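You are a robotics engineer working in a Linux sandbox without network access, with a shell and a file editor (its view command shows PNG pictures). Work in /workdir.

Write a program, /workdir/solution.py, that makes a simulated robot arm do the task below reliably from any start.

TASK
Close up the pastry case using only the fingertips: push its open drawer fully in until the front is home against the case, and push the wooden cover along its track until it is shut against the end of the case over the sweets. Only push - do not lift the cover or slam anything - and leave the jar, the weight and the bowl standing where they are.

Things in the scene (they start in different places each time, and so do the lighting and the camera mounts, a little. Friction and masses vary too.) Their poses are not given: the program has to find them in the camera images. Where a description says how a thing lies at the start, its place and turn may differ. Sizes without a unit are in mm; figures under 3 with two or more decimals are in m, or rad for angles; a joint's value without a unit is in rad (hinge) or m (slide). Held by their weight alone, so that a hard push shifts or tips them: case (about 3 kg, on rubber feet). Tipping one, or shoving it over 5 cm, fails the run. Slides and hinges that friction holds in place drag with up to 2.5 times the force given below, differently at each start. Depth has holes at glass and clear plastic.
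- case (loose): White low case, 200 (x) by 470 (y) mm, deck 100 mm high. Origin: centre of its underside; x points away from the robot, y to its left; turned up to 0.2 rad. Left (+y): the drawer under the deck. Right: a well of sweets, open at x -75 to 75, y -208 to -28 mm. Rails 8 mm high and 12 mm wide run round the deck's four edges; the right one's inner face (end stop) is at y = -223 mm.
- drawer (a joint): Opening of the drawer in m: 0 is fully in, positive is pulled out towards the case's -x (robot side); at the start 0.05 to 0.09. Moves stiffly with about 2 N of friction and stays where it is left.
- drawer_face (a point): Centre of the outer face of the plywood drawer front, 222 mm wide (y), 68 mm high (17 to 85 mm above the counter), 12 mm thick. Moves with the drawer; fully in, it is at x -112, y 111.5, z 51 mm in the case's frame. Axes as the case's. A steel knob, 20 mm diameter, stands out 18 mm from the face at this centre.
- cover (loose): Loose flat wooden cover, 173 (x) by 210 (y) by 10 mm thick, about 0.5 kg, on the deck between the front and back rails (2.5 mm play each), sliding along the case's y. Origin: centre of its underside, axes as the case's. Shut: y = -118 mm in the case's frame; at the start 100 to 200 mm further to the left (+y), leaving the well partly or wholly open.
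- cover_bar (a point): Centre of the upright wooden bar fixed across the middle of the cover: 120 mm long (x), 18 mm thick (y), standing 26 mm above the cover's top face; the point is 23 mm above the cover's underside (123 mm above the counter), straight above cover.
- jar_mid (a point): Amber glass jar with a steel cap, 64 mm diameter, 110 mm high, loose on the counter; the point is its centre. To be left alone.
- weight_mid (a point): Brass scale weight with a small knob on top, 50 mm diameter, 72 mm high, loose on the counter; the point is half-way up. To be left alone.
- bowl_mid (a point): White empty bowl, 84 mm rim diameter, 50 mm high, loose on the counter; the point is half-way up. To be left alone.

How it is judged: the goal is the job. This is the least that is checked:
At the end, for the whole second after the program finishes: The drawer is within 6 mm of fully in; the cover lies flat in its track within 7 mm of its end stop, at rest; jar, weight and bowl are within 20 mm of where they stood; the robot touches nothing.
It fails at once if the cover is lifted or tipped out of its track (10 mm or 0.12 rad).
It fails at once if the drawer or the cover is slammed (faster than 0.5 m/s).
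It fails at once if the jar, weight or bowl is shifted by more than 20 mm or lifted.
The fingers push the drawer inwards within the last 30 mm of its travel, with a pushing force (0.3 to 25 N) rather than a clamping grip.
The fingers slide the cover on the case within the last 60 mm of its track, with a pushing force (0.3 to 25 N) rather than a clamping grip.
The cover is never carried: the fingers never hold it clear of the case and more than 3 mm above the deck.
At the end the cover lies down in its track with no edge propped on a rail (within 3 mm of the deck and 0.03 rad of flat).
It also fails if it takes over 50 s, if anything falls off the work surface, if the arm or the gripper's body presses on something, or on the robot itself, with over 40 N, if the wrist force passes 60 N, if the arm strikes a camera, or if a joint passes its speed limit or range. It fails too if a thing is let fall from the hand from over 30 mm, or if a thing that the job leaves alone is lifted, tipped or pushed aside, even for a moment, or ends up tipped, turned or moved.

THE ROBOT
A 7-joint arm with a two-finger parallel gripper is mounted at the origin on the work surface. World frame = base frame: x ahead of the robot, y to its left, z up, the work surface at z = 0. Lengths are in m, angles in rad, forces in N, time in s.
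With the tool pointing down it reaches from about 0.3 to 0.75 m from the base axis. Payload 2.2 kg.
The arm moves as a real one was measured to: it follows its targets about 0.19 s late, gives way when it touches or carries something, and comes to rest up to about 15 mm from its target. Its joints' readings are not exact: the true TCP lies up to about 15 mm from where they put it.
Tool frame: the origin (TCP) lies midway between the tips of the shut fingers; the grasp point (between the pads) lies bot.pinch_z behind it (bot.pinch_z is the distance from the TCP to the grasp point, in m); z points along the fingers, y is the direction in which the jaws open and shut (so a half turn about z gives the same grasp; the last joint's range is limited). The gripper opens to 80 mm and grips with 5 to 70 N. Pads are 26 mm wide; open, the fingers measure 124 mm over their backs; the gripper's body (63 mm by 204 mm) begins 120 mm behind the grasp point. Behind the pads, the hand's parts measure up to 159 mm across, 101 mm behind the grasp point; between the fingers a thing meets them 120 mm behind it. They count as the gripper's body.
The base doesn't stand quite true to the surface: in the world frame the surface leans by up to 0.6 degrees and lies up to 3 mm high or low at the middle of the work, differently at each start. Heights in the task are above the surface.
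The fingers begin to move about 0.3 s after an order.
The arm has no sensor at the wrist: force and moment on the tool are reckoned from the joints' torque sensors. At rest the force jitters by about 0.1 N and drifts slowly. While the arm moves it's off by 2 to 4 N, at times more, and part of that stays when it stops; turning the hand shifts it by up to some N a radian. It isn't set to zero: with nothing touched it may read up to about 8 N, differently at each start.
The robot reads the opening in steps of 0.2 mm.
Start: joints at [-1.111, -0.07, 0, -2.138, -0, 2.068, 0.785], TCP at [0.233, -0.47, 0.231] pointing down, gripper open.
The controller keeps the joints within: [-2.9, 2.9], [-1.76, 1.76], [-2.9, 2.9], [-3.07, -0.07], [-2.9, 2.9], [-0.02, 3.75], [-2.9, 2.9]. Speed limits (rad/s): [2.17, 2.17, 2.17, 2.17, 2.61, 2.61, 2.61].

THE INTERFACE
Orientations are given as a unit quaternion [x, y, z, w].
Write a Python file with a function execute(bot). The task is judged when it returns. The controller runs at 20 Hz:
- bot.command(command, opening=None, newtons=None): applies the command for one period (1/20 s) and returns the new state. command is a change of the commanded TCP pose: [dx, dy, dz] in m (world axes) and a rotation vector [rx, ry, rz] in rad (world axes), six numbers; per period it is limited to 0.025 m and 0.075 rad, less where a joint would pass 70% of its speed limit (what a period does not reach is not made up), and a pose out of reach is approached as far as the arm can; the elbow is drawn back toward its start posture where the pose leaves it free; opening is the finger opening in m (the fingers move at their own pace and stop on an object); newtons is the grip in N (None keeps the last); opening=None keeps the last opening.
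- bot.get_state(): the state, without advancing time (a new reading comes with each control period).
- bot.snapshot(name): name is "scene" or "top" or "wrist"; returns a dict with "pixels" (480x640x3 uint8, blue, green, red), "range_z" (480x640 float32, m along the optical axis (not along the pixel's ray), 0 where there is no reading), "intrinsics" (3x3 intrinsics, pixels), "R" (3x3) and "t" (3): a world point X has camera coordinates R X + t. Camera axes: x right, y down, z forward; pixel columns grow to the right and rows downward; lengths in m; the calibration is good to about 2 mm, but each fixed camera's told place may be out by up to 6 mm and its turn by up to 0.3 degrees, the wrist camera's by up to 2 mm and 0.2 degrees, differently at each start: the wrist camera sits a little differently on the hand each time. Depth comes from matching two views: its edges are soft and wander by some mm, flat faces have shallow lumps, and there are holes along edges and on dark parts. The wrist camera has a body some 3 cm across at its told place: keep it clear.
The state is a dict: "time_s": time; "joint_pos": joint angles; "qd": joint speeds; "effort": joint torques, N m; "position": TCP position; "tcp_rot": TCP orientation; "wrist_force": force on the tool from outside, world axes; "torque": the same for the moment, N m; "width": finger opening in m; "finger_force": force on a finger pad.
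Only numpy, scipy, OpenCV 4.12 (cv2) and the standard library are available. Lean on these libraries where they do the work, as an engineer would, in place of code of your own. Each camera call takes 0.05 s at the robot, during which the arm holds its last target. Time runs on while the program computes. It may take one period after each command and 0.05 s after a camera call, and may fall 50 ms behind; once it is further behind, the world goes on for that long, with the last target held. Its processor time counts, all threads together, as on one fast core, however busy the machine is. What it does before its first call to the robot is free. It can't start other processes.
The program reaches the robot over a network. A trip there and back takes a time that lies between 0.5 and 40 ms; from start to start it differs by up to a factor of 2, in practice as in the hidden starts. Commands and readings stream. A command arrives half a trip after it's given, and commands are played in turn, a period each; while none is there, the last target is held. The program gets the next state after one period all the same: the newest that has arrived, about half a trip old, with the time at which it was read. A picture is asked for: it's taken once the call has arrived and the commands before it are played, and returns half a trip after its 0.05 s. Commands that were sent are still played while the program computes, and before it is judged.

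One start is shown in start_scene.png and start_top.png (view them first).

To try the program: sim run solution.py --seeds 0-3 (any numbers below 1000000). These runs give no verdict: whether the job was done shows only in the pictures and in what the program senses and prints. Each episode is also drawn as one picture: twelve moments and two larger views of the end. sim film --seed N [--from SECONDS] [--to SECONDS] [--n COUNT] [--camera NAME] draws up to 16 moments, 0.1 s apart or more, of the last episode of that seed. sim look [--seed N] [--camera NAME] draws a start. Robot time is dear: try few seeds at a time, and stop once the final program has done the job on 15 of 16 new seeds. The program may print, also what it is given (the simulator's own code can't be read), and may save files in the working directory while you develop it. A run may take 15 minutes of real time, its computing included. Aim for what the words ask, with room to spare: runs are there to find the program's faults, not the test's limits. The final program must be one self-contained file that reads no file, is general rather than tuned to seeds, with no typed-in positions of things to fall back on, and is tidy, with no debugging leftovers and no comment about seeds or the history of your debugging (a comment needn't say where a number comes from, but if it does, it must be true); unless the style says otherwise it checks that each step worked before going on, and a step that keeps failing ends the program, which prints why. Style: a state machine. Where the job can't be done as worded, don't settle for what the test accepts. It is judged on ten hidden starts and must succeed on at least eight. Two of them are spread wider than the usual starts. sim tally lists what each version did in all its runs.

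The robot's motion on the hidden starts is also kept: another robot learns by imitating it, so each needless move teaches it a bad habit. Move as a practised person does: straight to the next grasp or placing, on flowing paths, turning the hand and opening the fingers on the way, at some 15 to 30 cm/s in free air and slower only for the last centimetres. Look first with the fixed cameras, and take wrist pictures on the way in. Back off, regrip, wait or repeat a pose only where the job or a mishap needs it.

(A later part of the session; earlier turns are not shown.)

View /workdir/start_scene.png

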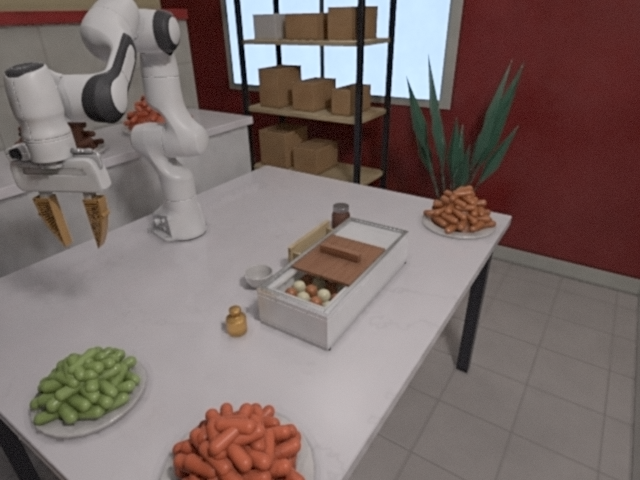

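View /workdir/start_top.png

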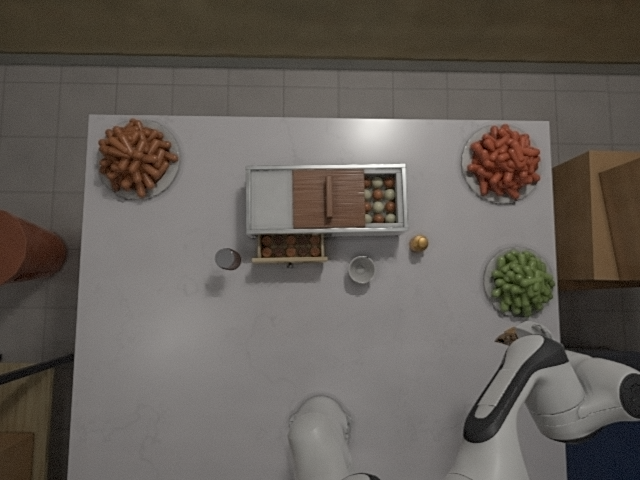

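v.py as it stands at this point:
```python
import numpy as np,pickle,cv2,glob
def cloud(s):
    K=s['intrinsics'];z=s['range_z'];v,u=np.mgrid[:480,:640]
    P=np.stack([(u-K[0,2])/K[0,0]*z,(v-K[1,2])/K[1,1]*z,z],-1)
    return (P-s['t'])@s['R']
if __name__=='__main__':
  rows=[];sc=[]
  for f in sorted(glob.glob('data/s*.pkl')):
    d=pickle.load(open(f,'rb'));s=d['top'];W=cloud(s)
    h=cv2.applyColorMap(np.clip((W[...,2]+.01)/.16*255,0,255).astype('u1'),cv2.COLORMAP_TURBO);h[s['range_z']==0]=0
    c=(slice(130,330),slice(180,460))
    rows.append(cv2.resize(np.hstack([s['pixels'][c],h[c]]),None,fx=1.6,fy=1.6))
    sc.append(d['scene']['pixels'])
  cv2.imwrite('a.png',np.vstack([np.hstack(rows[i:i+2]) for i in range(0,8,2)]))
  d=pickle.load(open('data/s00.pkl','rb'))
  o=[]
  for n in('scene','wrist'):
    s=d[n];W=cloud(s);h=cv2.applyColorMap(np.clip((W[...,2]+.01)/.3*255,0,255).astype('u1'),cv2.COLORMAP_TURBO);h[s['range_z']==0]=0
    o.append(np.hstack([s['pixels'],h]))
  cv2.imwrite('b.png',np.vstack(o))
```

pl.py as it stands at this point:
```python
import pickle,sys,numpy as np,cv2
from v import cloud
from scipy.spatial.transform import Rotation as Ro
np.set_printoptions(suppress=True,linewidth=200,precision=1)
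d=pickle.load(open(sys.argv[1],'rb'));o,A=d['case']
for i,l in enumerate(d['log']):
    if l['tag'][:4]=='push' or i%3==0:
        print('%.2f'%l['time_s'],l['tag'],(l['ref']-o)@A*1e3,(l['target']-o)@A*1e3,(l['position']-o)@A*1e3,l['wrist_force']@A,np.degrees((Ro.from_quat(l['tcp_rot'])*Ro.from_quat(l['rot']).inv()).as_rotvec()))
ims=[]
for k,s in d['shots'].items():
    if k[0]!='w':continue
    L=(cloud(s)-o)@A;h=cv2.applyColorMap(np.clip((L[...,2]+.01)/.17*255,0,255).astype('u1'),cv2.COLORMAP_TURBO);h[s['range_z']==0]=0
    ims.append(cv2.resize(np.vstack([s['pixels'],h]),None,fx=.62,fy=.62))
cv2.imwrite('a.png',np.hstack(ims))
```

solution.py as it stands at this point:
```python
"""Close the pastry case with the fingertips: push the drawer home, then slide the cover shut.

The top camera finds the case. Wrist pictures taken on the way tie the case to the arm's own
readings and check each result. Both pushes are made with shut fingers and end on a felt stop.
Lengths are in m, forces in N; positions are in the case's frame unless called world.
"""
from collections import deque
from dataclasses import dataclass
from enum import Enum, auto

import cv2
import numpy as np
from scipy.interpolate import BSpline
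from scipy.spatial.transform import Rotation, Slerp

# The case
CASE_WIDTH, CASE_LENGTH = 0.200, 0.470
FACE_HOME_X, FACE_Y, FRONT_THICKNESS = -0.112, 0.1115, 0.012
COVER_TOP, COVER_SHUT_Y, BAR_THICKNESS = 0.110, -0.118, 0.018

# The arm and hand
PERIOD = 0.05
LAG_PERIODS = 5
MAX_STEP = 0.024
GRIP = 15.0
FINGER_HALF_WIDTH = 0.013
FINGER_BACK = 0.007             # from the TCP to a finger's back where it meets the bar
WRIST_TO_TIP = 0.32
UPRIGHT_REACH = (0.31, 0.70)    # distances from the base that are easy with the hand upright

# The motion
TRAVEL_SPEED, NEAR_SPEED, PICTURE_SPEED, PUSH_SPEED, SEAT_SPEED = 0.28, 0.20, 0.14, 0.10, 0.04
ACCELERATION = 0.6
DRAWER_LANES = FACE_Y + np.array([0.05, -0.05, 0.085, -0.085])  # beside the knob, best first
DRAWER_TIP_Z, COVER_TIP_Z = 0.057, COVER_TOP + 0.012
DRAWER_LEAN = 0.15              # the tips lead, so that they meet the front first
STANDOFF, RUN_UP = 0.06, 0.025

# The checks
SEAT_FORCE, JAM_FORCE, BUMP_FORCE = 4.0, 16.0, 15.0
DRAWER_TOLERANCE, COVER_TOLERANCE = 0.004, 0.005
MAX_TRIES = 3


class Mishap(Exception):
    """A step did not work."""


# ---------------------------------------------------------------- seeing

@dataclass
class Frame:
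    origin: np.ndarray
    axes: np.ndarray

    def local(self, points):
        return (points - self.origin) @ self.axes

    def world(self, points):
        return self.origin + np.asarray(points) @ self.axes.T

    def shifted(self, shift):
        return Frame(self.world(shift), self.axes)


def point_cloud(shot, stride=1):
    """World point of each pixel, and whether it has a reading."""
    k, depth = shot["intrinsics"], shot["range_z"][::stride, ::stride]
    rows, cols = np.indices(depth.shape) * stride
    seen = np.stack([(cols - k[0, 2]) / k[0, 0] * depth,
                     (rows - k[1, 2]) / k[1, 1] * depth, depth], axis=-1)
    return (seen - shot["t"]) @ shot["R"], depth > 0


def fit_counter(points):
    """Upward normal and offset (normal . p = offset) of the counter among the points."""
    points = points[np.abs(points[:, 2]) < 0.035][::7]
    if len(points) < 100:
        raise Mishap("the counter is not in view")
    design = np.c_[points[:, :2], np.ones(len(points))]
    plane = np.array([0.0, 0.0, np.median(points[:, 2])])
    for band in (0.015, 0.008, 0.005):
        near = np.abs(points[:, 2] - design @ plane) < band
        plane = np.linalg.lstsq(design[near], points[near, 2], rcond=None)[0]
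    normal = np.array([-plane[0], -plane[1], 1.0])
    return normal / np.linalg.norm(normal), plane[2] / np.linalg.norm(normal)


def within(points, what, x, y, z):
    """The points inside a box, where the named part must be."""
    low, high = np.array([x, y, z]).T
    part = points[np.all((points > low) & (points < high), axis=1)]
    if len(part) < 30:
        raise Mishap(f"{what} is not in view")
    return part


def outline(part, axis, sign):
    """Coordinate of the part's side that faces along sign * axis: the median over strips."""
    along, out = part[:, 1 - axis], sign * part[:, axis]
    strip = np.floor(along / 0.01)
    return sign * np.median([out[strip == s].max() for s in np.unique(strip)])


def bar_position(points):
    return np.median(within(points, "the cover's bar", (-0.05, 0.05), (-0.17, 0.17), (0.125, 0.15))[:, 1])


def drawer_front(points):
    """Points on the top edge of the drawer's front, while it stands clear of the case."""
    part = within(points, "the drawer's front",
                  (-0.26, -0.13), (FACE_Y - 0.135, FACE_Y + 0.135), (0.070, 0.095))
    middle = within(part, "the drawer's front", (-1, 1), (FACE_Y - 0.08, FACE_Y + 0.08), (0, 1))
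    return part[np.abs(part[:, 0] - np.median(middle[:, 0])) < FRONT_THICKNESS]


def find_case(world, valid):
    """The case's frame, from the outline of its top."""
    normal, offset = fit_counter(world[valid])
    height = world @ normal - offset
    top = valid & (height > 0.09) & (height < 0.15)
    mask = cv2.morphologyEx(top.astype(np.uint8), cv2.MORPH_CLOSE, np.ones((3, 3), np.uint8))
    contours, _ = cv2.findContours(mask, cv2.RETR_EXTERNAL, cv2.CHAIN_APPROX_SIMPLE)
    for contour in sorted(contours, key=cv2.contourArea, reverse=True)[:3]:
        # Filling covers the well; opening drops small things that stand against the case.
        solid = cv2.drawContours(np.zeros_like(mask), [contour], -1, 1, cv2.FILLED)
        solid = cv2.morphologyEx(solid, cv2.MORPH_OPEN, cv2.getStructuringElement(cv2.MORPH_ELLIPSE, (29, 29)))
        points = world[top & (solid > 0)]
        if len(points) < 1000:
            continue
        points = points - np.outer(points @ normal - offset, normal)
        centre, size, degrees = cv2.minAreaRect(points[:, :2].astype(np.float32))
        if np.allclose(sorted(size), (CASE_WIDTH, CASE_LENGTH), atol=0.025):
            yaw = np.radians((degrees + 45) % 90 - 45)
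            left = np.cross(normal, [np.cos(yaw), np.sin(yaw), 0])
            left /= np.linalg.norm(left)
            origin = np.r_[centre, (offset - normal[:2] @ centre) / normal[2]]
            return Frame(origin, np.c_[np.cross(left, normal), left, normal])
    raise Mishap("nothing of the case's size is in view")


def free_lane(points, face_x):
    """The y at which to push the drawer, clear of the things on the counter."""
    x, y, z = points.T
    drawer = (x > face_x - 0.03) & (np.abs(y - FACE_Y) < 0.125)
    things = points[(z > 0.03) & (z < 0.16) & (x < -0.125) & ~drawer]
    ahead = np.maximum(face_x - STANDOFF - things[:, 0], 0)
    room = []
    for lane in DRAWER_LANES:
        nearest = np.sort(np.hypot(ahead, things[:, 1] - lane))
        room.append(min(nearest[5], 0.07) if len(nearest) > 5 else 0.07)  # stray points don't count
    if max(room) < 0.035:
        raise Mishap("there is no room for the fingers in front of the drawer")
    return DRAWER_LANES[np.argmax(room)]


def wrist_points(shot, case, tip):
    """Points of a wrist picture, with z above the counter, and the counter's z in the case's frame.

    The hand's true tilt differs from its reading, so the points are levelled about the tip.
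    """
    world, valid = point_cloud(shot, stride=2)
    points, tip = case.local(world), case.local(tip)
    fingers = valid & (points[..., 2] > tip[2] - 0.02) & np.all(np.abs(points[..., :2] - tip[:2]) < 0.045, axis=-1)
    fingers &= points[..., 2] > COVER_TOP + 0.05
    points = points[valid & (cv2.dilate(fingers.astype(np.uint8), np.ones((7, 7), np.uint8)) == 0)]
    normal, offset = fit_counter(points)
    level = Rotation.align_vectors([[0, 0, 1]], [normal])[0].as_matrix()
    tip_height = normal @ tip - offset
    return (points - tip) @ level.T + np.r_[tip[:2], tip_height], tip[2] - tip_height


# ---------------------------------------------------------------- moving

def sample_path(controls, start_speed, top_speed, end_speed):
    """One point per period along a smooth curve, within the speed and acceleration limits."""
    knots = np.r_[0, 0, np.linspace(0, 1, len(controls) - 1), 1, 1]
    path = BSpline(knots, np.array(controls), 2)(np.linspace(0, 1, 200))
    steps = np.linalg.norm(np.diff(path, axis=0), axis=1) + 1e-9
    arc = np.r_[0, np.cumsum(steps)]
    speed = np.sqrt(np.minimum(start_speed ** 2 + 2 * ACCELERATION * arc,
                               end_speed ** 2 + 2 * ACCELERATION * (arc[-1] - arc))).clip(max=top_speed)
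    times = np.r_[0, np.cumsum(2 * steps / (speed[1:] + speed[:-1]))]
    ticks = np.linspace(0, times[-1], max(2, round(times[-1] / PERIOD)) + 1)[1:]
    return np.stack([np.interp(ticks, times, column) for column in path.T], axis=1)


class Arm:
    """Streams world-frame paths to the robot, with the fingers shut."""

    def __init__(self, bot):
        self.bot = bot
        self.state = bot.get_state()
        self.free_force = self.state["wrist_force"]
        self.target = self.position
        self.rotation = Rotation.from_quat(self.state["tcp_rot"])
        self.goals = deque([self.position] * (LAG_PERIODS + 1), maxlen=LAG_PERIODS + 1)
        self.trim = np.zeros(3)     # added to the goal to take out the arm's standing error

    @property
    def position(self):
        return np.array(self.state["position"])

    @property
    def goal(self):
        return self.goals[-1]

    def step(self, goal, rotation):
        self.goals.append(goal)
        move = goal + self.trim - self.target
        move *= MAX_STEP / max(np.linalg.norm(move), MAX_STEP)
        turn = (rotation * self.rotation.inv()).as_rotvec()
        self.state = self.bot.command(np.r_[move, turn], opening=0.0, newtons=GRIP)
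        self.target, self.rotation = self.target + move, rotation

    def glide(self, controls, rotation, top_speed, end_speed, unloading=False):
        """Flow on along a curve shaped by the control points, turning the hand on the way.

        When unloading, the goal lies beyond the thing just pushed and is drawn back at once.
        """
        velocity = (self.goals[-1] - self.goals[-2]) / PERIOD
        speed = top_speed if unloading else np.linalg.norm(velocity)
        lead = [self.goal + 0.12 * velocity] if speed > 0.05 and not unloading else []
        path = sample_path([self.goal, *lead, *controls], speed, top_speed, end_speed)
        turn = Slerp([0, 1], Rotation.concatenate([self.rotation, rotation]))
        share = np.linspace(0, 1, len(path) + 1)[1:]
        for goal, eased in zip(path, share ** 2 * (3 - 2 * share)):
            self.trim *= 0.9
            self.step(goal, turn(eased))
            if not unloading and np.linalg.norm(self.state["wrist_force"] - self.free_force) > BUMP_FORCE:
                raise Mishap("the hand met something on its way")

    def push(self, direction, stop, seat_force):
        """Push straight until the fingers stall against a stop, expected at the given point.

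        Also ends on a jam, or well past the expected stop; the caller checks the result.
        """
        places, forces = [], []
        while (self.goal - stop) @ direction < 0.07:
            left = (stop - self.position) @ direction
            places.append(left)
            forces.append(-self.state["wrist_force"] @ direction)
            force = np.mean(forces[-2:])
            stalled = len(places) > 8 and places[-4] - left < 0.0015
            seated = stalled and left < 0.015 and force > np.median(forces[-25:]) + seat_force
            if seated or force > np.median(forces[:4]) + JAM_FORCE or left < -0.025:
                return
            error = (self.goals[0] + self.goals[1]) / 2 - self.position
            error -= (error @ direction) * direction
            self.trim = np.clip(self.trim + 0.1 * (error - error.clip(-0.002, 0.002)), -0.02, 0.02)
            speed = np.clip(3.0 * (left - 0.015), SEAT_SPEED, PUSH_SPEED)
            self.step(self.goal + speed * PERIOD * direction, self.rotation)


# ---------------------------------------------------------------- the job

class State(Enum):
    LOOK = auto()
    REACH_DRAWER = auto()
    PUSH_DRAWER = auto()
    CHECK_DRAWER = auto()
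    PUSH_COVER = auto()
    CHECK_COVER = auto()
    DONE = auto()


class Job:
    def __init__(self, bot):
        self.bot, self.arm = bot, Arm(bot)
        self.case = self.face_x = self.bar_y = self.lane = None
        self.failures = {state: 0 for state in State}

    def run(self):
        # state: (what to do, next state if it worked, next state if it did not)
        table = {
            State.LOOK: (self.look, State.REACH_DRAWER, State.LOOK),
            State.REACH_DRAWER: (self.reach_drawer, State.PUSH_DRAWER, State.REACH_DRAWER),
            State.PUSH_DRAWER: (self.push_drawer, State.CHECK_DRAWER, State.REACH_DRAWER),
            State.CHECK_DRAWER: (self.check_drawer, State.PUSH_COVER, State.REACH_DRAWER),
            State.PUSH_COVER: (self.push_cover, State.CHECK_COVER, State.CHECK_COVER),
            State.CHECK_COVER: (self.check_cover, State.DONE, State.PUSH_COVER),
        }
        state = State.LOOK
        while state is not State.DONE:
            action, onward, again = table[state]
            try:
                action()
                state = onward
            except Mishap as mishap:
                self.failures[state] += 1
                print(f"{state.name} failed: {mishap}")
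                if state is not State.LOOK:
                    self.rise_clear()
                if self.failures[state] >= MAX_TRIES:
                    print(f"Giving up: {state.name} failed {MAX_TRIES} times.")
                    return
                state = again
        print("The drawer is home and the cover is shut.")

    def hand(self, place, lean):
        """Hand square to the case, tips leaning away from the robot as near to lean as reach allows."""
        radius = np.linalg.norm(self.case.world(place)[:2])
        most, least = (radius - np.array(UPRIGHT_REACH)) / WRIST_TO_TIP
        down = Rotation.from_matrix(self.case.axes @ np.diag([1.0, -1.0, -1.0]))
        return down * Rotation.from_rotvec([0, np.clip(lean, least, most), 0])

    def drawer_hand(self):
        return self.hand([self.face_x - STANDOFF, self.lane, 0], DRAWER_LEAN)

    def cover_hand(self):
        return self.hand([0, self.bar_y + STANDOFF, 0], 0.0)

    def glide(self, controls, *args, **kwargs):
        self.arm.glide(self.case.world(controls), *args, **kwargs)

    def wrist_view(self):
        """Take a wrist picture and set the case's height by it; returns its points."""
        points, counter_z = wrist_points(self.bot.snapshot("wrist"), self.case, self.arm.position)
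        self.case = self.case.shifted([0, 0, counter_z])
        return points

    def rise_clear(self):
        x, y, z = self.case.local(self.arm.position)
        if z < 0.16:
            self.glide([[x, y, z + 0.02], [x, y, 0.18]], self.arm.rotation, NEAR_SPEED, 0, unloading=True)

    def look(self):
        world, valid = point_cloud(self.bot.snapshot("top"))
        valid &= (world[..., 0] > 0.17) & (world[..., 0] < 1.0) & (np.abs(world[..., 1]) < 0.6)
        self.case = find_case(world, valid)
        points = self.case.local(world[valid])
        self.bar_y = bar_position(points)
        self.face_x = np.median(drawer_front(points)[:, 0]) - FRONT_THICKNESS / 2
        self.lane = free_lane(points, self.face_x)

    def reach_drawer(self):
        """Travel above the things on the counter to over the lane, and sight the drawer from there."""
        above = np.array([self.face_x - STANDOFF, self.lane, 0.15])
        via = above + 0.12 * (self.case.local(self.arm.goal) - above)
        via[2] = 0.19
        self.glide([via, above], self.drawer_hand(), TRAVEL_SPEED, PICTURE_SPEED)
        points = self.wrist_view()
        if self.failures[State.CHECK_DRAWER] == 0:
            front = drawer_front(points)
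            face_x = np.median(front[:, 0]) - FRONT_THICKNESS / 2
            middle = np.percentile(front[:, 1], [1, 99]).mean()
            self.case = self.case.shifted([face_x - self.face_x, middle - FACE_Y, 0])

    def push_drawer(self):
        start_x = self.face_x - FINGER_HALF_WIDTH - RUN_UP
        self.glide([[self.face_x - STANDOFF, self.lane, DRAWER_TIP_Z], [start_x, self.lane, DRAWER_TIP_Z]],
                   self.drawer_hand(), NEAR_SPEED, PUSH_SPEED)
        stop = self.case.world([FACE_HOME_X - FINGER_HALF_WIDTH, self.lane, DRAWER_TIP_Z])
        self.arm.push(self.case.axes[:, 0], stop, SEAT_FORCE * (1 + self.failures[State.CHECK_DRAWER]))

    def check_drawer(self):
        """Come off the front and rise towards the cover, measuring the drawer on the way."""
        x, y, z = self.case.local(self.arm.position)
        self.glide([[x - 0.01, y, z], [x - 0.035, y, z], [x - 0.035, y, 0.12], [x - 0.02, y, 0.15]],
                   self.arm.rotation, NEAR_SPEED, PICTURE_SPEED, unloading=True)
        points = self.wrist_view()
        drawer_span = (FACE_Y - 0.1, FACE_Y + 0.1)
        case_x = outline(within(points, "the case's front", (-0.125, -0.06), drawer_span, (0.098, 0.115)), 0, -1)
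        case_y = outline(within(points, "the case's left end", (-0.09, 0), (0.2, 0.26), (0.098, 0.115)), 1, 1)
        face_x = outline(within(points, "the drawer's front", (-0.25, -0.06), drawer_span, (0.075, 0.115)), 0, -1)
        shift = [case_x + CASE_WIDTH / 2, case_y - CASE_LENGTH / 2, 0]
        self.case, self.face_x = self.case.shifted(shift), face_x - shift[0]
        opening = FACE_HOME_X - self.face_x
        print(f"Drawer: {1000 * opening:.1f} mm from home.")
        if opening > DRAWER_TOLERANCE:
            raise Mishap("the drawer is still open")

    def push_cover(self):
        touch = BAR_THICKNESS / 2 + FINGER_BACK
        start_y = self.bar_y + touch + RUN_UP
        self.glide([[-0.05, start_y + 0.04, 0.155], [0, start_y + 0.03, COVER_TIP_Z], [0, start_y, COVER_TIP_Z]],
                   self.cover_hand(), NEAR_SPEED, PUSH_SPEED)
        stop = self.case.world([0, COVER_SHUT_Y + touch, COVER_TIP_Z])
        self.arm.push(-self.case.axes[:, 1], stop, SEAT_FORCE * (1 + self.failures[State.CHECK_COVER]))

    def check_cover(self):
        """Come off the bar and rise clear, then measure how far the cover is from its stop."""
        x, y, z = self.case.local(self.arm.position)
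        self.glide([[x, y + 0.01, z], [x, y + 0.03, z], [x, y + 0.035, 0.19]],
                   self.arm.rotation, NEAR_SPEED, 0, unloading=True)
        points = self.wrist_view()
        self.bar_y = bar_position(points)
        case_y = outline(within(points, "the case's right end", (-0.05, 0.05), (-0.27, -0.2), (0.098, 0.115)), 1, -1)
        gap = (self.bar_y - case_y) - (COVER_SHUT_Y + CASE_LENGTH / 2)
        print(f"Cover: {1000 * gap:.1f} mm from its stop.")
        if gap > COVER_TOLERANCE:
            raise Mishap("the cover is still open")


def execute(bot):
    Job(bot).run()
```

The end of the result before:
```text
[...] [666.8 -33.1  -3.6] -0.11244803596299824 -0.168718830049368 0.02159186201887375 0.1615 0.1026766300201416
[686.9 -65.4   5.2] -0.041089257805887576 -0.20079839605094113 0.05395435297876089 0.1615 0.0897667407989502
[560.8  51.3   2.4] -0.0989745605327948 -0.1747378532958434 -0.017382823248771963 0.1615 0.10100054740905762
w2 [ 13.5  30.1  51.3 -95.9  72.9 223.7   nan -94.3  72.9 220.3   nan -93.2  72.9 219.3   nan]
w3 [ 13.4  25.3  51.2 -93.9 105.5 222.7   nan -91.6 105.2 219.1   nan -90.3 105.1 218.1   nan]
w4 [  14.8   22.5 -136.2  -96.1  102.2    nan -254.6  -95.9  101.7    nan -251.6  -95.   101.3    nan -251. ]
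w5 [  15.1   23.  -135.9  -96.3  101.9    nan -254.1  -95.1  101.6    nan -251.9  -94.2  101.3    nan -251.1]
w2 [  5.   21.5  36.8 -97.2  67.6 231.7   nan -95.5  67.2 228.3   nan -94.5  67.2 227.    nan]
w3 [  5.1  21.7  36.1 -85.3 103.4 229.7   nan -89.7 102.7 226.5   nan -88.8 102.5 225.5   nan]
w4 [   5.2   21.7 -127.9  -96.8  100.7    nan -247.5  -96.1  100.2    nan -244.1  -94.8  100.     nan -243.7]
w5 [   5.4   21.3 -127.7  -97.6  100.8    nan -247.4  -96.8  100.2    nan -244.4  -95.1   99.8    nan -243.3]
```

```bash
cd /workdir; python3 - <<'E'
s=open('solution.py').read()
a=s.index('def wrist_points');b=s.index('# ---------------------------------------------------------------- moving')
s=s[:a]+'''def wrist_points(shot, state, case):
    """Points of a wrist picture, with z above the counter, and the counter's z in the case's frame.

    The hand's true tilt differs from its reading, so the points are levelled about the tip.
    """
    world, valid = point_cloud(shot, stride=2)
    hand = Frame(state["position"], Rotation.from_quat(state["tcp_rot"]).as_matrix())
    x, y, z = np.moveaxis(hand.local(world), -1, 0)
    fingers = valid & (z < 0.012) & (np.abs(x) < 0.03) & (np.abs(y) < 0.02 - 0.4 * z)
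    valid &= cv2.dilate(fingers.astype(np.uint8), np.ones((7, 7), np.uint8)) == 0
    points, tip = case.local(world[valid]), case.local(hand.origin)
    normal, offset = fit_counter(points)
    level = Rotation.align_vectors([[0, 0, 1]], [normal])[0].as_matrix()
    tip_height = normal @ tip - offset
    return (points - tip) @ level.T + np.r_[tip[:2], tip_height], tip[2] - tip_height


'''+s[b:]
s=s.replace('''        points, counter_z = wrist_points(self.bot.snapshot("wrist"), self.case, self.arm.position)
''','''        shot = self.bot.snapshot("wrist")
        points, counter_z = wrist_points(shot, self.bot.get_state(), self.case)
''')
s=s.replace('(0.098, 0.115)','RAIL_BAND').replace('''0.110, -0.118, 0.018
''','''0.110, -0.118, 0.018
RAIL_BAND = (0.103, 0.115)      # heights that count as the top of a rail
''')
open('solution.py','w').write(s)
E
cat > mkdev.sh <<'E'
cat solution.py > dev.py; cat >> dev.py <<'F'

import pickle,os,sys
class Rec:
    def __init__(s,b): s.b=b;s.log=[];s.shots={};s.job=None
    def get_state(s): return s.b.get_state()
    def snapshot(s,n):
        r=s.b.snapshot(n);c=s.job.case
        s.shots[n[0]+str(len(s.shots))]=dict(r,state=s.b.get_state(),case=c and (c.origin,c.axes));return r
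    def command(s,c,**k):
        st=s.b.command(c,**k);a=s.job.arm;f=sys._getframe(2)
        g=f
        while g.f_back.f_code.co_name!='run': g=g.f_back
        s.log.append(dict(st,ref=a.goal,target=a.target+c[:3],rot=a.rotation.as_quat(),tag=f.f_code.co_name+':'+g.f_code.co_name,case=(s.job.case.origin,s.job.case.axes)));return st
def execute(bot):
    r=Rec(bot);r.job=j=Job(r)
    try: j.run()
    finally:
        o=r.log[0]['case'][0];n='d%03d_%03d'%(o[0]*1e3,o[1]*1e3+500);print(n)
        pickle.dump(dict(log=r.log,shots=r.shots),open('/workdir/logs/%s.pkl'%n,'wb'))
F
E
cat > pl.py <<'E'
import pickle,sys,numpy as np,cv2
from v import cloud
np.set_printoptions(suppress=True,linewidth=200,precision=1)
d=pickle.load(open(sys.argv[1],'rb'));L=d['log']
for i,l in enumerate(L):
    o,A=l['case']
    if i%2==0 and i>30:
        print('%.2f'%l['time_s'],l['tag'],(l['ref']-o)@A*1e3,(l['position']-o)@A*1e3,l['wrist_force']@A,'v%.0f'%(1e3*np.linalg.norm(l['position']-L[i-1]['position'])/(l['time_s']-L[i-1]['time_s']+1e-6)))
ims=[]
for k,s in d['shots'].items():
    if k[0]!='w':continue
    o,A=s['case'];L=(cloud(s)-o)@A;h=cv2.applyColorMap(np.clip((L[...,2]+.01)/.17*255,0,255).astype('u1'),cv2.COLORMAP_TURBO);h[s['range_z']==0]=0
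    ims.append(cv2.resize(np.vstack([s['pixels'],h]),None,fx=.8,fy=.8))
cv2.imwrite('a.png',np.hstack(ims))
E
sh mkdev.sh; sim run dev.py --seeds 2-4
```

```text
seed 2: ran (11.88 s, 0.06 s of it while the program computed)
  peaks (forces smoothed over 0.04 s; joint_speed as a share of its limit): {'wrist_N': 9.31, 'joint_speed': 0.35}
  printed:
    Drawer: 0.2 mm from home.
    Cover: 2.3 mm from its stop.
    The drawer is home and the cover is shut.
    d619_580
seed 3: ran (10.88 s)
  peaks (forces smoothed over 0.04 s; joint_speed as a share of its limit): {'wrist_N': 12.52, 'joint_speed': 0.38}
  printed:
    Drawer: 0.2 mm from home.
    Cover: 0.4 mm from its stop.
    The drawer is home and the cover is shut.
    d617_364
seed 4: ran (11.98 s)
  peaks (forces smoothed over 0.04 s; joint_speed as a share of its limit): {'wrist_N': 11.11, 'joint_speed': 0.34}
  printed:
    Drawer: -0.3 mm from home.
    Cover: 1.5 mm from its stop.
    The drawer is home and the cover is shut.
    d684_500
seed 2 drawn, picture: /workdir/pics/film_13_2.png
seed 3 drawn, picture: /workdir/pics/film_13_3.png
seed 4 drawn, picture: /workdir/pics/film_13_4.png
3 run
```

```bash
cd /workdir; python3 pl.py logs/d619_580.pkl
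```

View /workdir/a.png

View /workdir/pics/film_13_2.png

```text
1.78 glide:reach_drawer [-268.  -209.3  205.4] [-266.9 -273.3  212.5] [-0.4 -0.6 -4.9] v285
1.88 glide:reach_drawer [-266.4 -181.4  202.8] [-265.8 -245.   210.2] [-0.2 -0.8 -3.9] v284
1.98 glide:reach_drawer [-264.9 -153.6  200. ] [-264.8 -216.8  207.8] [ 0.8 -0.8 -4.4] v283
2.08 glide:reach_drawer [-263.3 -125.7  197.1] [-263.7 -188.7  205.4] [-0.4 -1.  -4.2] v281
2.18 glide:reach_drawer [-261.7  -97.9  194.2] [-262.5 -160.9  202.9] [-0.2 -0.8 -3.8] v279
2.28 glide:reach_drawer [-260.2  -70.1  191.1] [-261.4 -133.4  200.5] [ 0.3 -0.8 -4.4] v275
2.38 glide:reach_drawer [-258.6  -42.3  187.8] [-260.6 -106.8  198.7] [ 0.5 -1.1 -3.7] v265
2.48 glide:reach_drawer [-257.1  -14.5  184.3] [-260.5  -81.2  195.7] [ 0.3 -0.5 -5.1] v255
2.58 glide:reach_drawer [-255.5   13.3  180.6] [-260.4  -56.2  192. ] [-0.6 -1.1 -4.7] v253
2.68 glide:reach_drawer [-254.    41.   176.6] [-259.4  -30.5  189. ] [-0.2 -1.2 -3.2] v262
2.78 glide:reach_drawer [-252.4   68.6  172.2] [-258.2   -3.1  186.1] [ 0.1 -1.  -4.5] v281
2.88 glide:reach_drawer [-250.9   96.2  167.3] [-257.3   25.6  182.9] [-0.5 -0.1 -4.8] v288
2.98 glide:reach_drawer [-249.4  123.2  161.6] [-256.    52.9  179.3] [ 0.4 -0.9 -4.7] v272
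3.08 glide:reach_drawer [-248.1  145.5  155.7] [-254.5   79.2  175. ] [ 0.6 -1.2 -4.3] v266
3.18 glide:reach_drawer [-247.2  161.5  150. ] [-252.9  104.7  169.9] [ 0.2 -0.7 -3.3] v258
3.38 glide:push_drawer [-247.2  172.4  130.6] [-251.9  145.6  153.5] [ 0.6  0.8 -4.7] v170
3.48 glide:push_drawer [-247.   172.4  109.8] [-250.3  154.9  148. ] [-0.2 -1.2 -3. ] v98
3.58 glide:push_drawer [-246.8  168.4   89.3] [-246.3  160.6  139.2] [ 0.6 -0.1 -1.2] v123
3.68 glide:push_drawer [-242.7  164.2   69.4] [-243.7  163.4  124.1] [ 0.  -0.5 -3.2] v166
3.78 glide:push_drawer [-231.2  161.7   57.9] [-241.9  163.   105.1] [-0.5  1.  -3.4] v198
3.88 push:push_drawer [-220.2  161.5   57. ] [-238.3  159.    85.6] [-0.7 -0.2 -4.6] v201
3.98 push:push_drawer [-210.2  161.5   57. ] [-232.3  154.4   69.4] [-0.3 -0.6 -5.5] v168
4.08 push:push_drawer [-200.2  161.5   57. ] [-224.2  151.6   59.8] [-0.2 -0.9 -4.4] v119
4.18 push:push_drawer [-190.2  161.5   57. ] [-214.2  152.3   56.1] [-1.5 -1.2 -3.5] v108
4.28 push:push_drawer [-180.2  161.5   57. ] [-203.8  155.7   55.6] [ 0.8 -0.2 -4. ] v110
4.38 push:push_drawer [-170.2  161.5   57. ] [-195.2  158.9   55.2] [-0.8 -0.7 -2.3] v75
4.48 push:push_drawer [-160.2  161.5   57. ] [-188.9  160.9   54. ] [-3.4 -1.6 -3.4] v67
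4.58 push:push_drawer [-150.2  161.5   57. ] [-181.7  162.    53.3] [-4.4 -1.3 -2.3] v76
4.68 push:push_drawer [-140.2  161.5   57. ] [-172.9  162.    53.3] [-4.2 -3.  -3.1] v92
4.78 push:push_drawer [-131.1  161.5   57. ] [-163.1  161.8   53.4] [-3.4 -1.7 -4.6] v100
4.88 push:push_drawer [-124.9  161.5   57. ] [-152.8  161.6   53.4] [-2.6 -1.9 -3.6] v103
4.98 push:push_drawer [-120.9  161.5   57. ] [-143.   161.4   53.4] [-3.3 -1.4 -4.2] v96
5.08 push:push_drawer [-116.9  161.5   57. ] [-134.6  161.2   53.4] [-2.8 -1.7 -4.2] v79
5.18 push:push_drawer [-112.9  161.5   57. ] [-128.3  161.1   53.4] [-3.3 -1.8 -3.8] v58
5.28 push:push_drawer [-108.9  161.5   57. ] [-123.7  161.    53.5] [-4.1 -2.  -3.6] v43
5.38 push:push_drawer [-104.9  161.5   57. ] [-122.8  161.    53.3] [-7.7 -2.5 -2. ] v3
5.48 glide:check_drawer [-112.8  161.3   55.8] [-122.6  160.9   53.3] [-9.4 -2.  -1.1] v2
5.58 glide:check_drawer [-132.7  161.    53.9] [-122.6  160.9   53.3] [-9.1 -2.4 -0.5] v3
5.68 glide:check_drawer [-151.7  160.9   56.5] [-123.6  161.3   52.6] [-1.1 -1.3 -3.2] v16
5.78 glide:check_drawer [-157.2  160.9   75.4] [-127.5  164.    50.8] [ 1.1  0.1 -2.7] v69
5.88 glide:check_drawer [-157.4  160.9   95.4] [-138.6  167.1   49.9] [-0.2 -0.5 -6.1] v124
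5.98 glide:check_drawer [-154.8  160.9  115.2] [-146.2  171.6   58.8] [-0.8 -0.7 -6.3] v140
6.08 glide:check_drawer [-149.4  160.9  134.4] [-147.7  173.4   77.1] [-0.1  1.6 -5.5] v200
6.18 glide:check_drawer [-142.7  160.9  150. ] [-146.   170.9   99.5] [-0.9  0.4 -5.4] v231
6.38 glide:push_cover [-129.6  153.5  160.9] [-137.2  164.1  140.7] [-0.4 -0.2 -3.1] v188
6.47 glide:push_cover [-113.9  140.7  163. ] [-133.4  162.1  151.8] [-2.2 -0.2 -5.1] v101
6.58 glide:push_cover [-98.7 127.1 162.1] [-126.9  156.5  158. ] [-1.2  1.  -5.1] v120
6.67 glide:push_cover [-83.7 113.4 159.9] [-115.6  144.6  162.6] [-0.5  0.3 -4.4] v185
6.78 glide:push_cover [-68.2 100.4 156.5] [-101.8  129.1  165. ] [-0.4 -0.4 -3.8] v215
6.88 glide:push_cover [-52.   88.9 151.6] [-87.1 112.8 164.5] [-0.1  0.2 -3.3] v220
6.97 glide:push_cover [-35.1  80.  144.4] [-72.2  97.7 161.9] [-0.5 -0.8 -3.7] v211
7.08 glide:push_cover [-18.3  74.9 134.1] [-57.1  84.8 157.6] [-0.6 -1.3 -5.3] v201
7.17 glide:push_cover [ -4.7  63.2 125.1] [-41.4  74.8 151.6] [-1.5 -0.3 -3.4] v193
7.28 glide:push_cover [ -0.3  47.7 122.2] [-25.6  67.8 143.1] [ 0.  -0.6 -3.1] v194
7.38 push:push_cover [  0.   36.8 122. ] [-11.4  59.5 132.6] [ 0.6  1.1 -4.1] v195
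7.47 push:push_cover [  0.   26.8 122. ] [ -1.4  47.7 123.2] [-0.  -0.1 -4.8] v174
7.58 push:push_cover [  0.   16.8 122. ] [  3.7  35.6 117.7] [ 0.7 -0.1 -4.8] v132
7.67 push:push_cover [  0.    6.8 122. ] [  6.6  25.7 116.8] [ 0.6 -0.7 -5.2] v97
7.78 push:push_cover [  0.   -3.2 122. ] [  9.2  17.6 116.9] [-0.8  1.3 -4.9] v83
7.88 push:push_cover [  0.  -13.2 122. ] [ 11.2  10.9 117.1] [-0.2  1.2 -4.7] v58
7.97 push:push_cover [  0.  -23.2 122. ] [ 11.7   4.3 117.6] [ 0.4  1.9 -4.2] v71
8.07 push:push_cover [  0.  -33.2 122. ] [ 10.9  -4.3 118.2] [-0.4  2.8 -3. ] v93
8.18 push:push_cover [  0.  -43.2 122. ] [  9.5 -14.8 119.1] [ 0.   1.7 -5.1] v109
8.28 push:push_cover [  0.  -53.2 122. ] [  7.5 -26.  120.1] [ 0.5  1.5 -4. ] v115
8.38 push:push_cover [  0.  -63.2 122. ] [  5.4 -37.1 121.1] [ 0.5  1.8 -4. ] v114
8.47 push:push_cover [  0.  -73.2 122. ] [  3.4 -47.8 122.1] [ 1.4  1.8 -3.4] v107
8.57 push:push_cover [  0.  -83.2 122. ] [  1.8 -58.  122.9] [ 0.7  1.6 -4.9] v103
8.68 push:push_cover [  0.  -91.1 122. ] [  0.4 -68.1 123.5] [ 0.7  2.8 -3.9] v102
8.78 push:push_cover [  0. -96. 122.] [ -0.6 -78.  123.8] [ 1.7  1.7 -4.6] v99
8.88 push:push_cover [   0. -100.  122.] [ -1.2 -86.9 124. ] [ 1.9  2.5 -3.7] v85
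8.97 push:push_cover [   0. -104.  122.] [ -1.7 -93.4 124.2] [ 1.7  2.2 -4.2] v59
9.07 push:push_cover [   0. -108.  122.] [ -2.1 -97.6 124.2] [ 0.4  2.7 -3.6] v37
9.18 push:push_cover [   0. -112.  122.] [  -2.3 -100.6  124.3] [ 1.   1.4 -3.9] v29
9.28 push:push_cover [   0. -116.  122.] [  -2.4 -103.6  124.3] [ 1.6  1.9 -4.3] v31
9.38 push:push_cover [   0. -120.  122.] [  -2.4 -107.2  124.3] [ 0.5  2.8 -3.1] v37
9.47 push:push_cover [   0. -124.  122.] [  -2.4 -111.2  124.3] [ 0.9  3.3 -3.5] v41
9.57 push:push_cover [   0. -128.  122.] [  -2.4 -111.3  124.4] [ 0.1  4.3 -3.4] v2
9.68 push:push_cover [   0. -132.  122.] [  -2.4 -111.4  124.4] [ 0.1  6.4 -2.8] v2
9.78 glide:check_cover [  -0.7 -124.4  122.7] [  -2.4 -111.6  124.4] [ 0.3  7.7 -3.1] v2
9.88 glide:check_cover [  -1.9 -105.1  123.9] [  -2.4 -111.5  124.4] [ 0.3  7.1 -4. ] v3
9.97 glide:check_cover [ -2.4 -87.2 127.8] [  -2.5 -110.3  124.5] [ 0.1 -0.9 -4. ] v14
10.07 glide:check_cover [ -2.4 -81.6 146.2] [  -3.1 -106.5  124.4] [ 0.2 -1.9 -5.5] v55
10.18 glide:check_cover [ -2.4 -78.9 164.8] [ -3.5 -95.7 125.8] [-0.6 -0.7 -5.6] v124
10.28 glide:check_cover [ -2.4 -77.5 178.8] [ -2.3 -83.8 134.3] [-0.2  0.7 -6.6] v155
10.38 glide:check_cover [ -2.4 -76.7 187.2] [ -1.2 -76.4 150.2] [-0.5 -0.2 -5. ] v184
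10.47 glide:check_cover [ -2.4 -76.5 190. ] [  0.3 -73.9 168.2] [-1.  -0.4 -5.4] v178
```

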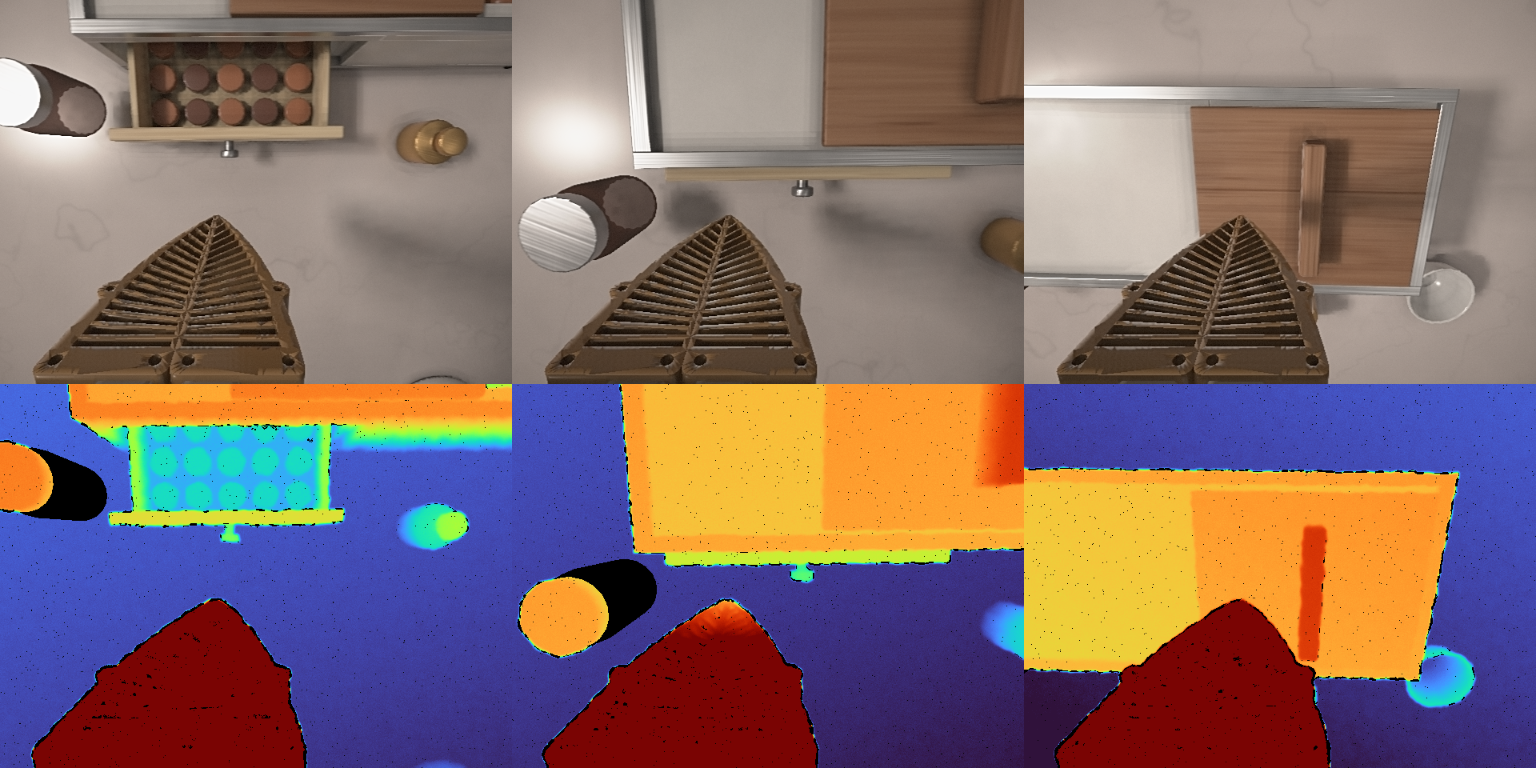

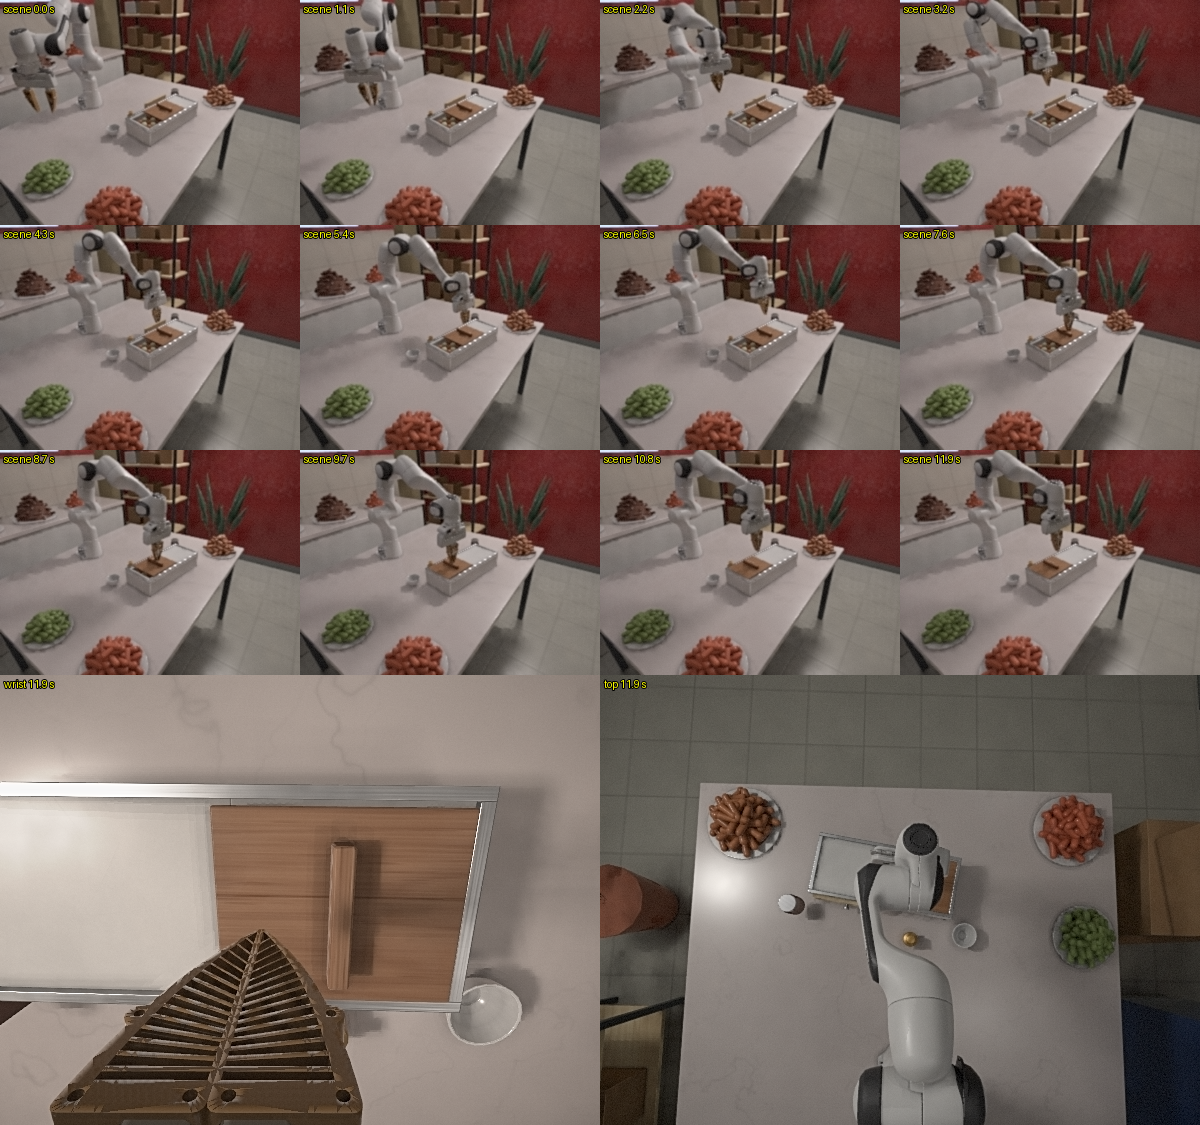

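```bash
cd /workdir; cat > s.py <<'E'
from solution import *
import pickle,glob,sys
np.set_printoptions(suppress=True,linewidth=200,precision=1)
for f in sys.argv[1:]:
    d=pickle.load(open(f,'rb'));L=d['log'];c0=Frame(*L[0]['case']);print(f)
    for k,s in d['shots'].items():
        if k[0]!='w':continue
        P,z=wrist_points(s,s['state'],c0);o=[]
        for box,ax,sg in [(((-.125,-.06),(0,.2)),0,-1),(((.06,.14),(-.2,.2)),0,1),(((-.09,0),(.2,.27)),1,1),(((-.05,.05),(-.28,-.2)),1,-1)]:
            try:o.append(outline(within(P,'',*box,RAIL_BAND),ax,sg))
            except Mishap:o.append(np.nan)
        try:o.append(bar_position(P))
        except Mishap:o.append(np.nan)
        cv=P[(abs(P[:,0])<.08)&(abs(P[:,2]-.11)<.005)]
        print('  ',k,'z %.1f'%(z*1e3),'tip',c0.local(s['state']['position'])*1e3,'front back left right bar',np.array(o)*1e3,'cov %.1f'%(np.median(cv[:,2])*1e3))
    for t in('push:push_drawer','push:push_cover'):
        Q=np.array([Frame(*l['case']).local(l['position']) for l in L if l['tag']==t])*1e3
        l=[l for l in L if l['tag']==t][-1]
        print('  ',t,'min',Q[4:].min(0),'max',Q[4:].max(0),'end',Q[-1],'end0',c0.local(l['position'])*1e3)
E
python3 s.py logs/d*
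```

```text
logs/d617_364.pkl
   w1 z 5.8 tip [-233.1  137.1  166.1] front back left right bar [-94.7   nan 235.7   nan   nan] cov 109.6
   w2 z 5.6 tip [-135.   159.7  123.4] front back left right bar [-92.2   nan 237.6   nan  36. ] cov 109.7
   w3 z 5.1 tip [ 16.4 -74.8 186.1] front back left right bar [ -93.9  101.4    nan -240.  -122.9] cov 109.8
   push:push_drawer min [-209.6  159.6   54.2] max [-121.3  162.4   60.9] end [-121.3  161.    54.2] end0 [-115.6  162.5   60.1]
   push:push_cover min [  -0.3 -110.4  117.9] max [  3.6  75.  122.8] end [   0.6 -110.4  122.6] end0 [   8.2 -107.9  128.2]
logs/d619_580.pkl
   w1 z 4.5 tip [-251.7  127.7  164.1] front back left right bar [-100.6    nan  235.8    nan    nan] cov 110.4
   w2 z 3.8 tip [-141.8  167.   124.9] front back left right bar [-99.5   nan 234.9   nan   6.8] cov 110.5
   w3 z 3.3 tip [  2.  -73.5 185.1] front back left right bar [-100.    98.9    nan -246.4 -127. ] cov 110.6
   push:push_drawer min [-224.2  151.5   53.2] max [-122.7  162.1   59.8] end [-122.7  160.9   53.4] end0 [-122.   160.7   57.9]
   push:push_cover min [  -2.4 -111.5  116.8] max [ 11.7  35.6 124.4] end [  -2.4 -111.5  124.4] end0 [  -1.8 -111.6  128.2]
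logs/d684_500.pkl
   w1 z 8.8 tip [-259.9  129.4  165. ] front back left right bar [-88.9   nan 234.9   nan   nan] cov nan
   w2 z 8.8 tip [-130.4  166.2  130.2] front back left right bar [-86.6   nan 236.4   nan  65.7] cov 110.1
   w3 z 9.2 tip [ 15.6 -69.2 189.9] front back left right bar [ -89.8  110.1    nan -242.4 -124.4] cov 110.3
   push:push_drawer min [-230.   152.5   56.2] max [-125.2  162.4   58.2] end [-125.2  161.3   56.4] end0 [-111.2  161.7   65.2]
   push:push_cover min [  -1.7 -109.1  117.1] max [ 11.   96.4 123.3] end [  -1.7 -109.1  123.3] end0 [  11.6 -107.6  132.1]
numpy/_core/fromnumeric.py:3860: RuntimeWarning: Mean of empty slice.
  return _methods._mean(a, axis=axis, dtype=dtype,
numpy/_core/_methods.py:144: RuntimeWarning: invalid value encountered in scalar divide
  ret = ret.dtype.type(ret / rcount)
```

```bash
cd /workdir; python3 - <<'E'
s=open('solution.py').read()
def r(a,b):
    global s
    assert a in s,a
    s=s.replace(a,b)
r('''        above = np.array([self.face_x - STANDOFF, self.lane, 0.15])
        via = above + 0.12 * (self.case.local(self.arm.goal) - above)
''','''        here = self.case.local(self.arm.goal)
        short = np.clip(here[1] - self.lane, -0.025, 0.025)     # the descent makes this up
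        above = np.array([self.face_x - STANDOFF, self.lane + short, 0.155])
        via = above + 0.12 * (here - above)
''')
r('''        self.glide([[-0.05, start_y + 0.04, 0.155], [0, start_y + 0.03, COVER_TIP_Z], [0, start_y, COVER_TIP_Z]],
                   self.cover_hand(), NEAR_SPEED, PUSH_SPEED)
''','''        over = [0.3 * self.case.local(self.arm.goal)[0], start_y + 0.04, 0.15]
        self.glide([over, [0, start_y + 0.03, COVER_TIP_Z], [0, start_y, COVER_TIP_Z]],
                   self.cover_hand(), NEAR_SPEED, PUSH_SPEED)
''')
r('COVER_TOP + 0.012','COVER_TOP + 0.013')
r('ACCELERATION = 0.6','ACCELERATION, BRAKING = 0.6, 0.3')
r('end_speed ** 2 + 2 * ACCELERATION','end_speed ** 2 + 2 * BRAKING')
r('left < -0.025','left < -0.035')
r('< 0.07:\n            left','< 0.08:\n            left')
r('SEAT_FORCE * (1 + self.failures[State.CHECK_DRAWER])','self.seat_force(State.CHECK_DRAWER)')
r('SEAT_FORCE * (1 + self.failures[State.CHECK_COVER])','self.seat_force(State.CHECK_COVER)')
r('''    def glide(self, controls, *args''','''    def seat_force(self, check):
        """Press a little harder each time the check has found the thing still open."""
        return SEAT_FORCE * (1 + 0.5 * self.failures[check])

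    def glide(self, controls, *args''')
open('solution.py','w').write(s)
E
sh mkdev.sh; cp dev.py fault.py; cat >> fault.py <<'E'

_push=Arm.push;_n=[0]
def push(self,direction,stop,seat):
    _n[0]+=1
    if _n[0] in (1,3):
        while (stop-self.position)@direction>0.022: self.step(self.goal+0.04*PERIOD*direction,self.rotation)
        print('cut short')
    else: _push(self,direction,stop,seat)
Arm.push=push
E
sim run fault.py --seeds 5; sim run dev.py --seeds 6-7; python3 s.py $(ls -t logs/d*|head -3) 2>/dev/null
```

```text
seed 5: ran (19.69 s)
  peaks (forces smoothed over 0.04 s; joint_speed as a share of its limit): {'wrist_N': 11.26, 'joint_speed': 0.39}
  printed:
    cut short
    Drawer: 10.2 mm from home.
    CHECK_DRAWER failed: the drawer is still open
    Drawer: -0.3 mm from home.
    cut short
    Cover: 21.4 mm from its stop.
    CHECK_COVER failed: the cover is still open
    Cover: 1.1 mm from its stop.
    The drawer is home and the cover is shut.
    d666_466
seed 5 drawn, picture: /workdir/pics/film_14_5.png
1 run
seed 6: ran (12.15 s)
  peaks (forces smoothed over 0.04 s; joint_speed as a share of its limit): {'wrist_N': 9.81, 'joint_speed': 0.43}
  printed:
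    Drawer: 0.1 mm from home.
    Cover: 1.0 mm from its stop.
    The drawer is home and the cover is shut.
    d686_434
seed 7: ran (11.87 s)
  peaks (forces smoothed over 0.04 s; joint_speed as a share of its limit): {'wrist_N': 9.83, 'joint_speed': 0.36}
  printed:
    Drawer: 0.0 mm from home.
    Cover: 0.6 mm from its stop.
    The drawer is home and the cover is shut.
    d560_551
seed 6 drawn, picture: /workdir/pics/film_16_6.png
seed 7 drawn, picture: /workdir/pics/film_16_7.png
2 run
logs/d686_434.pkl
   w1 z 5.0 tip [-272.7  113.3  165.9] front back left right bar [nan nan nan nan nan] cov nan
   w2 z 4.8 tip [-128.7  162.4  128.4] front back left right bar [-87.4   nan 236.7   nan  53.1] cov 110.1
   w3 z 3.8 tip [ 15.9 -75.3 191.2] front back left right bar [ -90.3  106.6    nan -242.3 -124.8] cov 110.2
   push:push_drawer min [-243.2  158.    55.9] max [-120.  161.   60.] end [-120.1  160.6   56. ] end0 [-110.4  162.1   61. ]
   push:push_cover min [  -3.4 -112.3  119.2] max [  5.4  87.1 124.8] end [  -2.8 -112.3  124.7] end0 [   9.9 -110.7  129.5]
logs/d560_551.pkl
   w1 z 7.6 tip [-236.6  108.4  166.6] front back left right bar [-91.2   nan 239.5   nan   nan] cov 109.8
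   w2 z 6.5 tip [-131.8  174.1  127.7] front back left right bar [-88.1   nan 239.6   nan  -4.6] cov 110.1
   w3 z 5.6 tip [ 16.9 -73.7 191.8] front back left right bar [ -87.9  107.4    nan -240.6 -123.5] cov 110.2
   push:push_drawer min [-213.9  150.9   52.6] max [-121.7  165.1   60. ] end [-121.7  165.    52.6] end0 [-112.2  169.2   60.2]
   push:push_cover min [   0.1 -113.6  118.7] max [ 10.2  18.  123. ] end [   0.1 -113.6  123. ] end0 [  12.1 -109.1  129.5]
logs/d666_466.pkl
   w1 z 7.3 tip [-239.6  113.7  166.4] front back left right bar [-93.1   nan 230.5   nan   nan] cov 109.3
   w2 z 7.1 tip [-152.9  156.5  129.7] front back left right bar [-91.4   nan 233.    nan  23.9] cov 110.4
   w3 z 7.1 tip [-156.6  159.1  179.8] front back left right bar [-90.4   nan 231.8   nan  22.7] cov 110.3
   w4 z 7.2 tip [-136.4  160.6  130.2] front back left right bar [-91.    nan 233.3   nan  23.8] cov 110.3
   w5 z 6.9 tip [ 22.6 -50.3 193. ] front back left right bar [ -94.9  107.4    nan -245.5 -107.2] cov 110.4
   w6 z 6.8 tip [ 12.4 -72.6 192.8] front back left right bar [ -94.7  107.5    nan -245.6 -127.6] cov 110.4
   push:push_drawer min [-212.   155.1   57.5] max [-126.9  161.8   70.6] end [-126.9  161.5   58.2] end0 [-118.3  159.5   65.3]
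   push:push_cover min [  -2.5 -108.4  119.3] max [  9.4  57.  126.7] end [  -2.5 -108.4  122. ] end0 [   5.4 -110.1  128.9]
```

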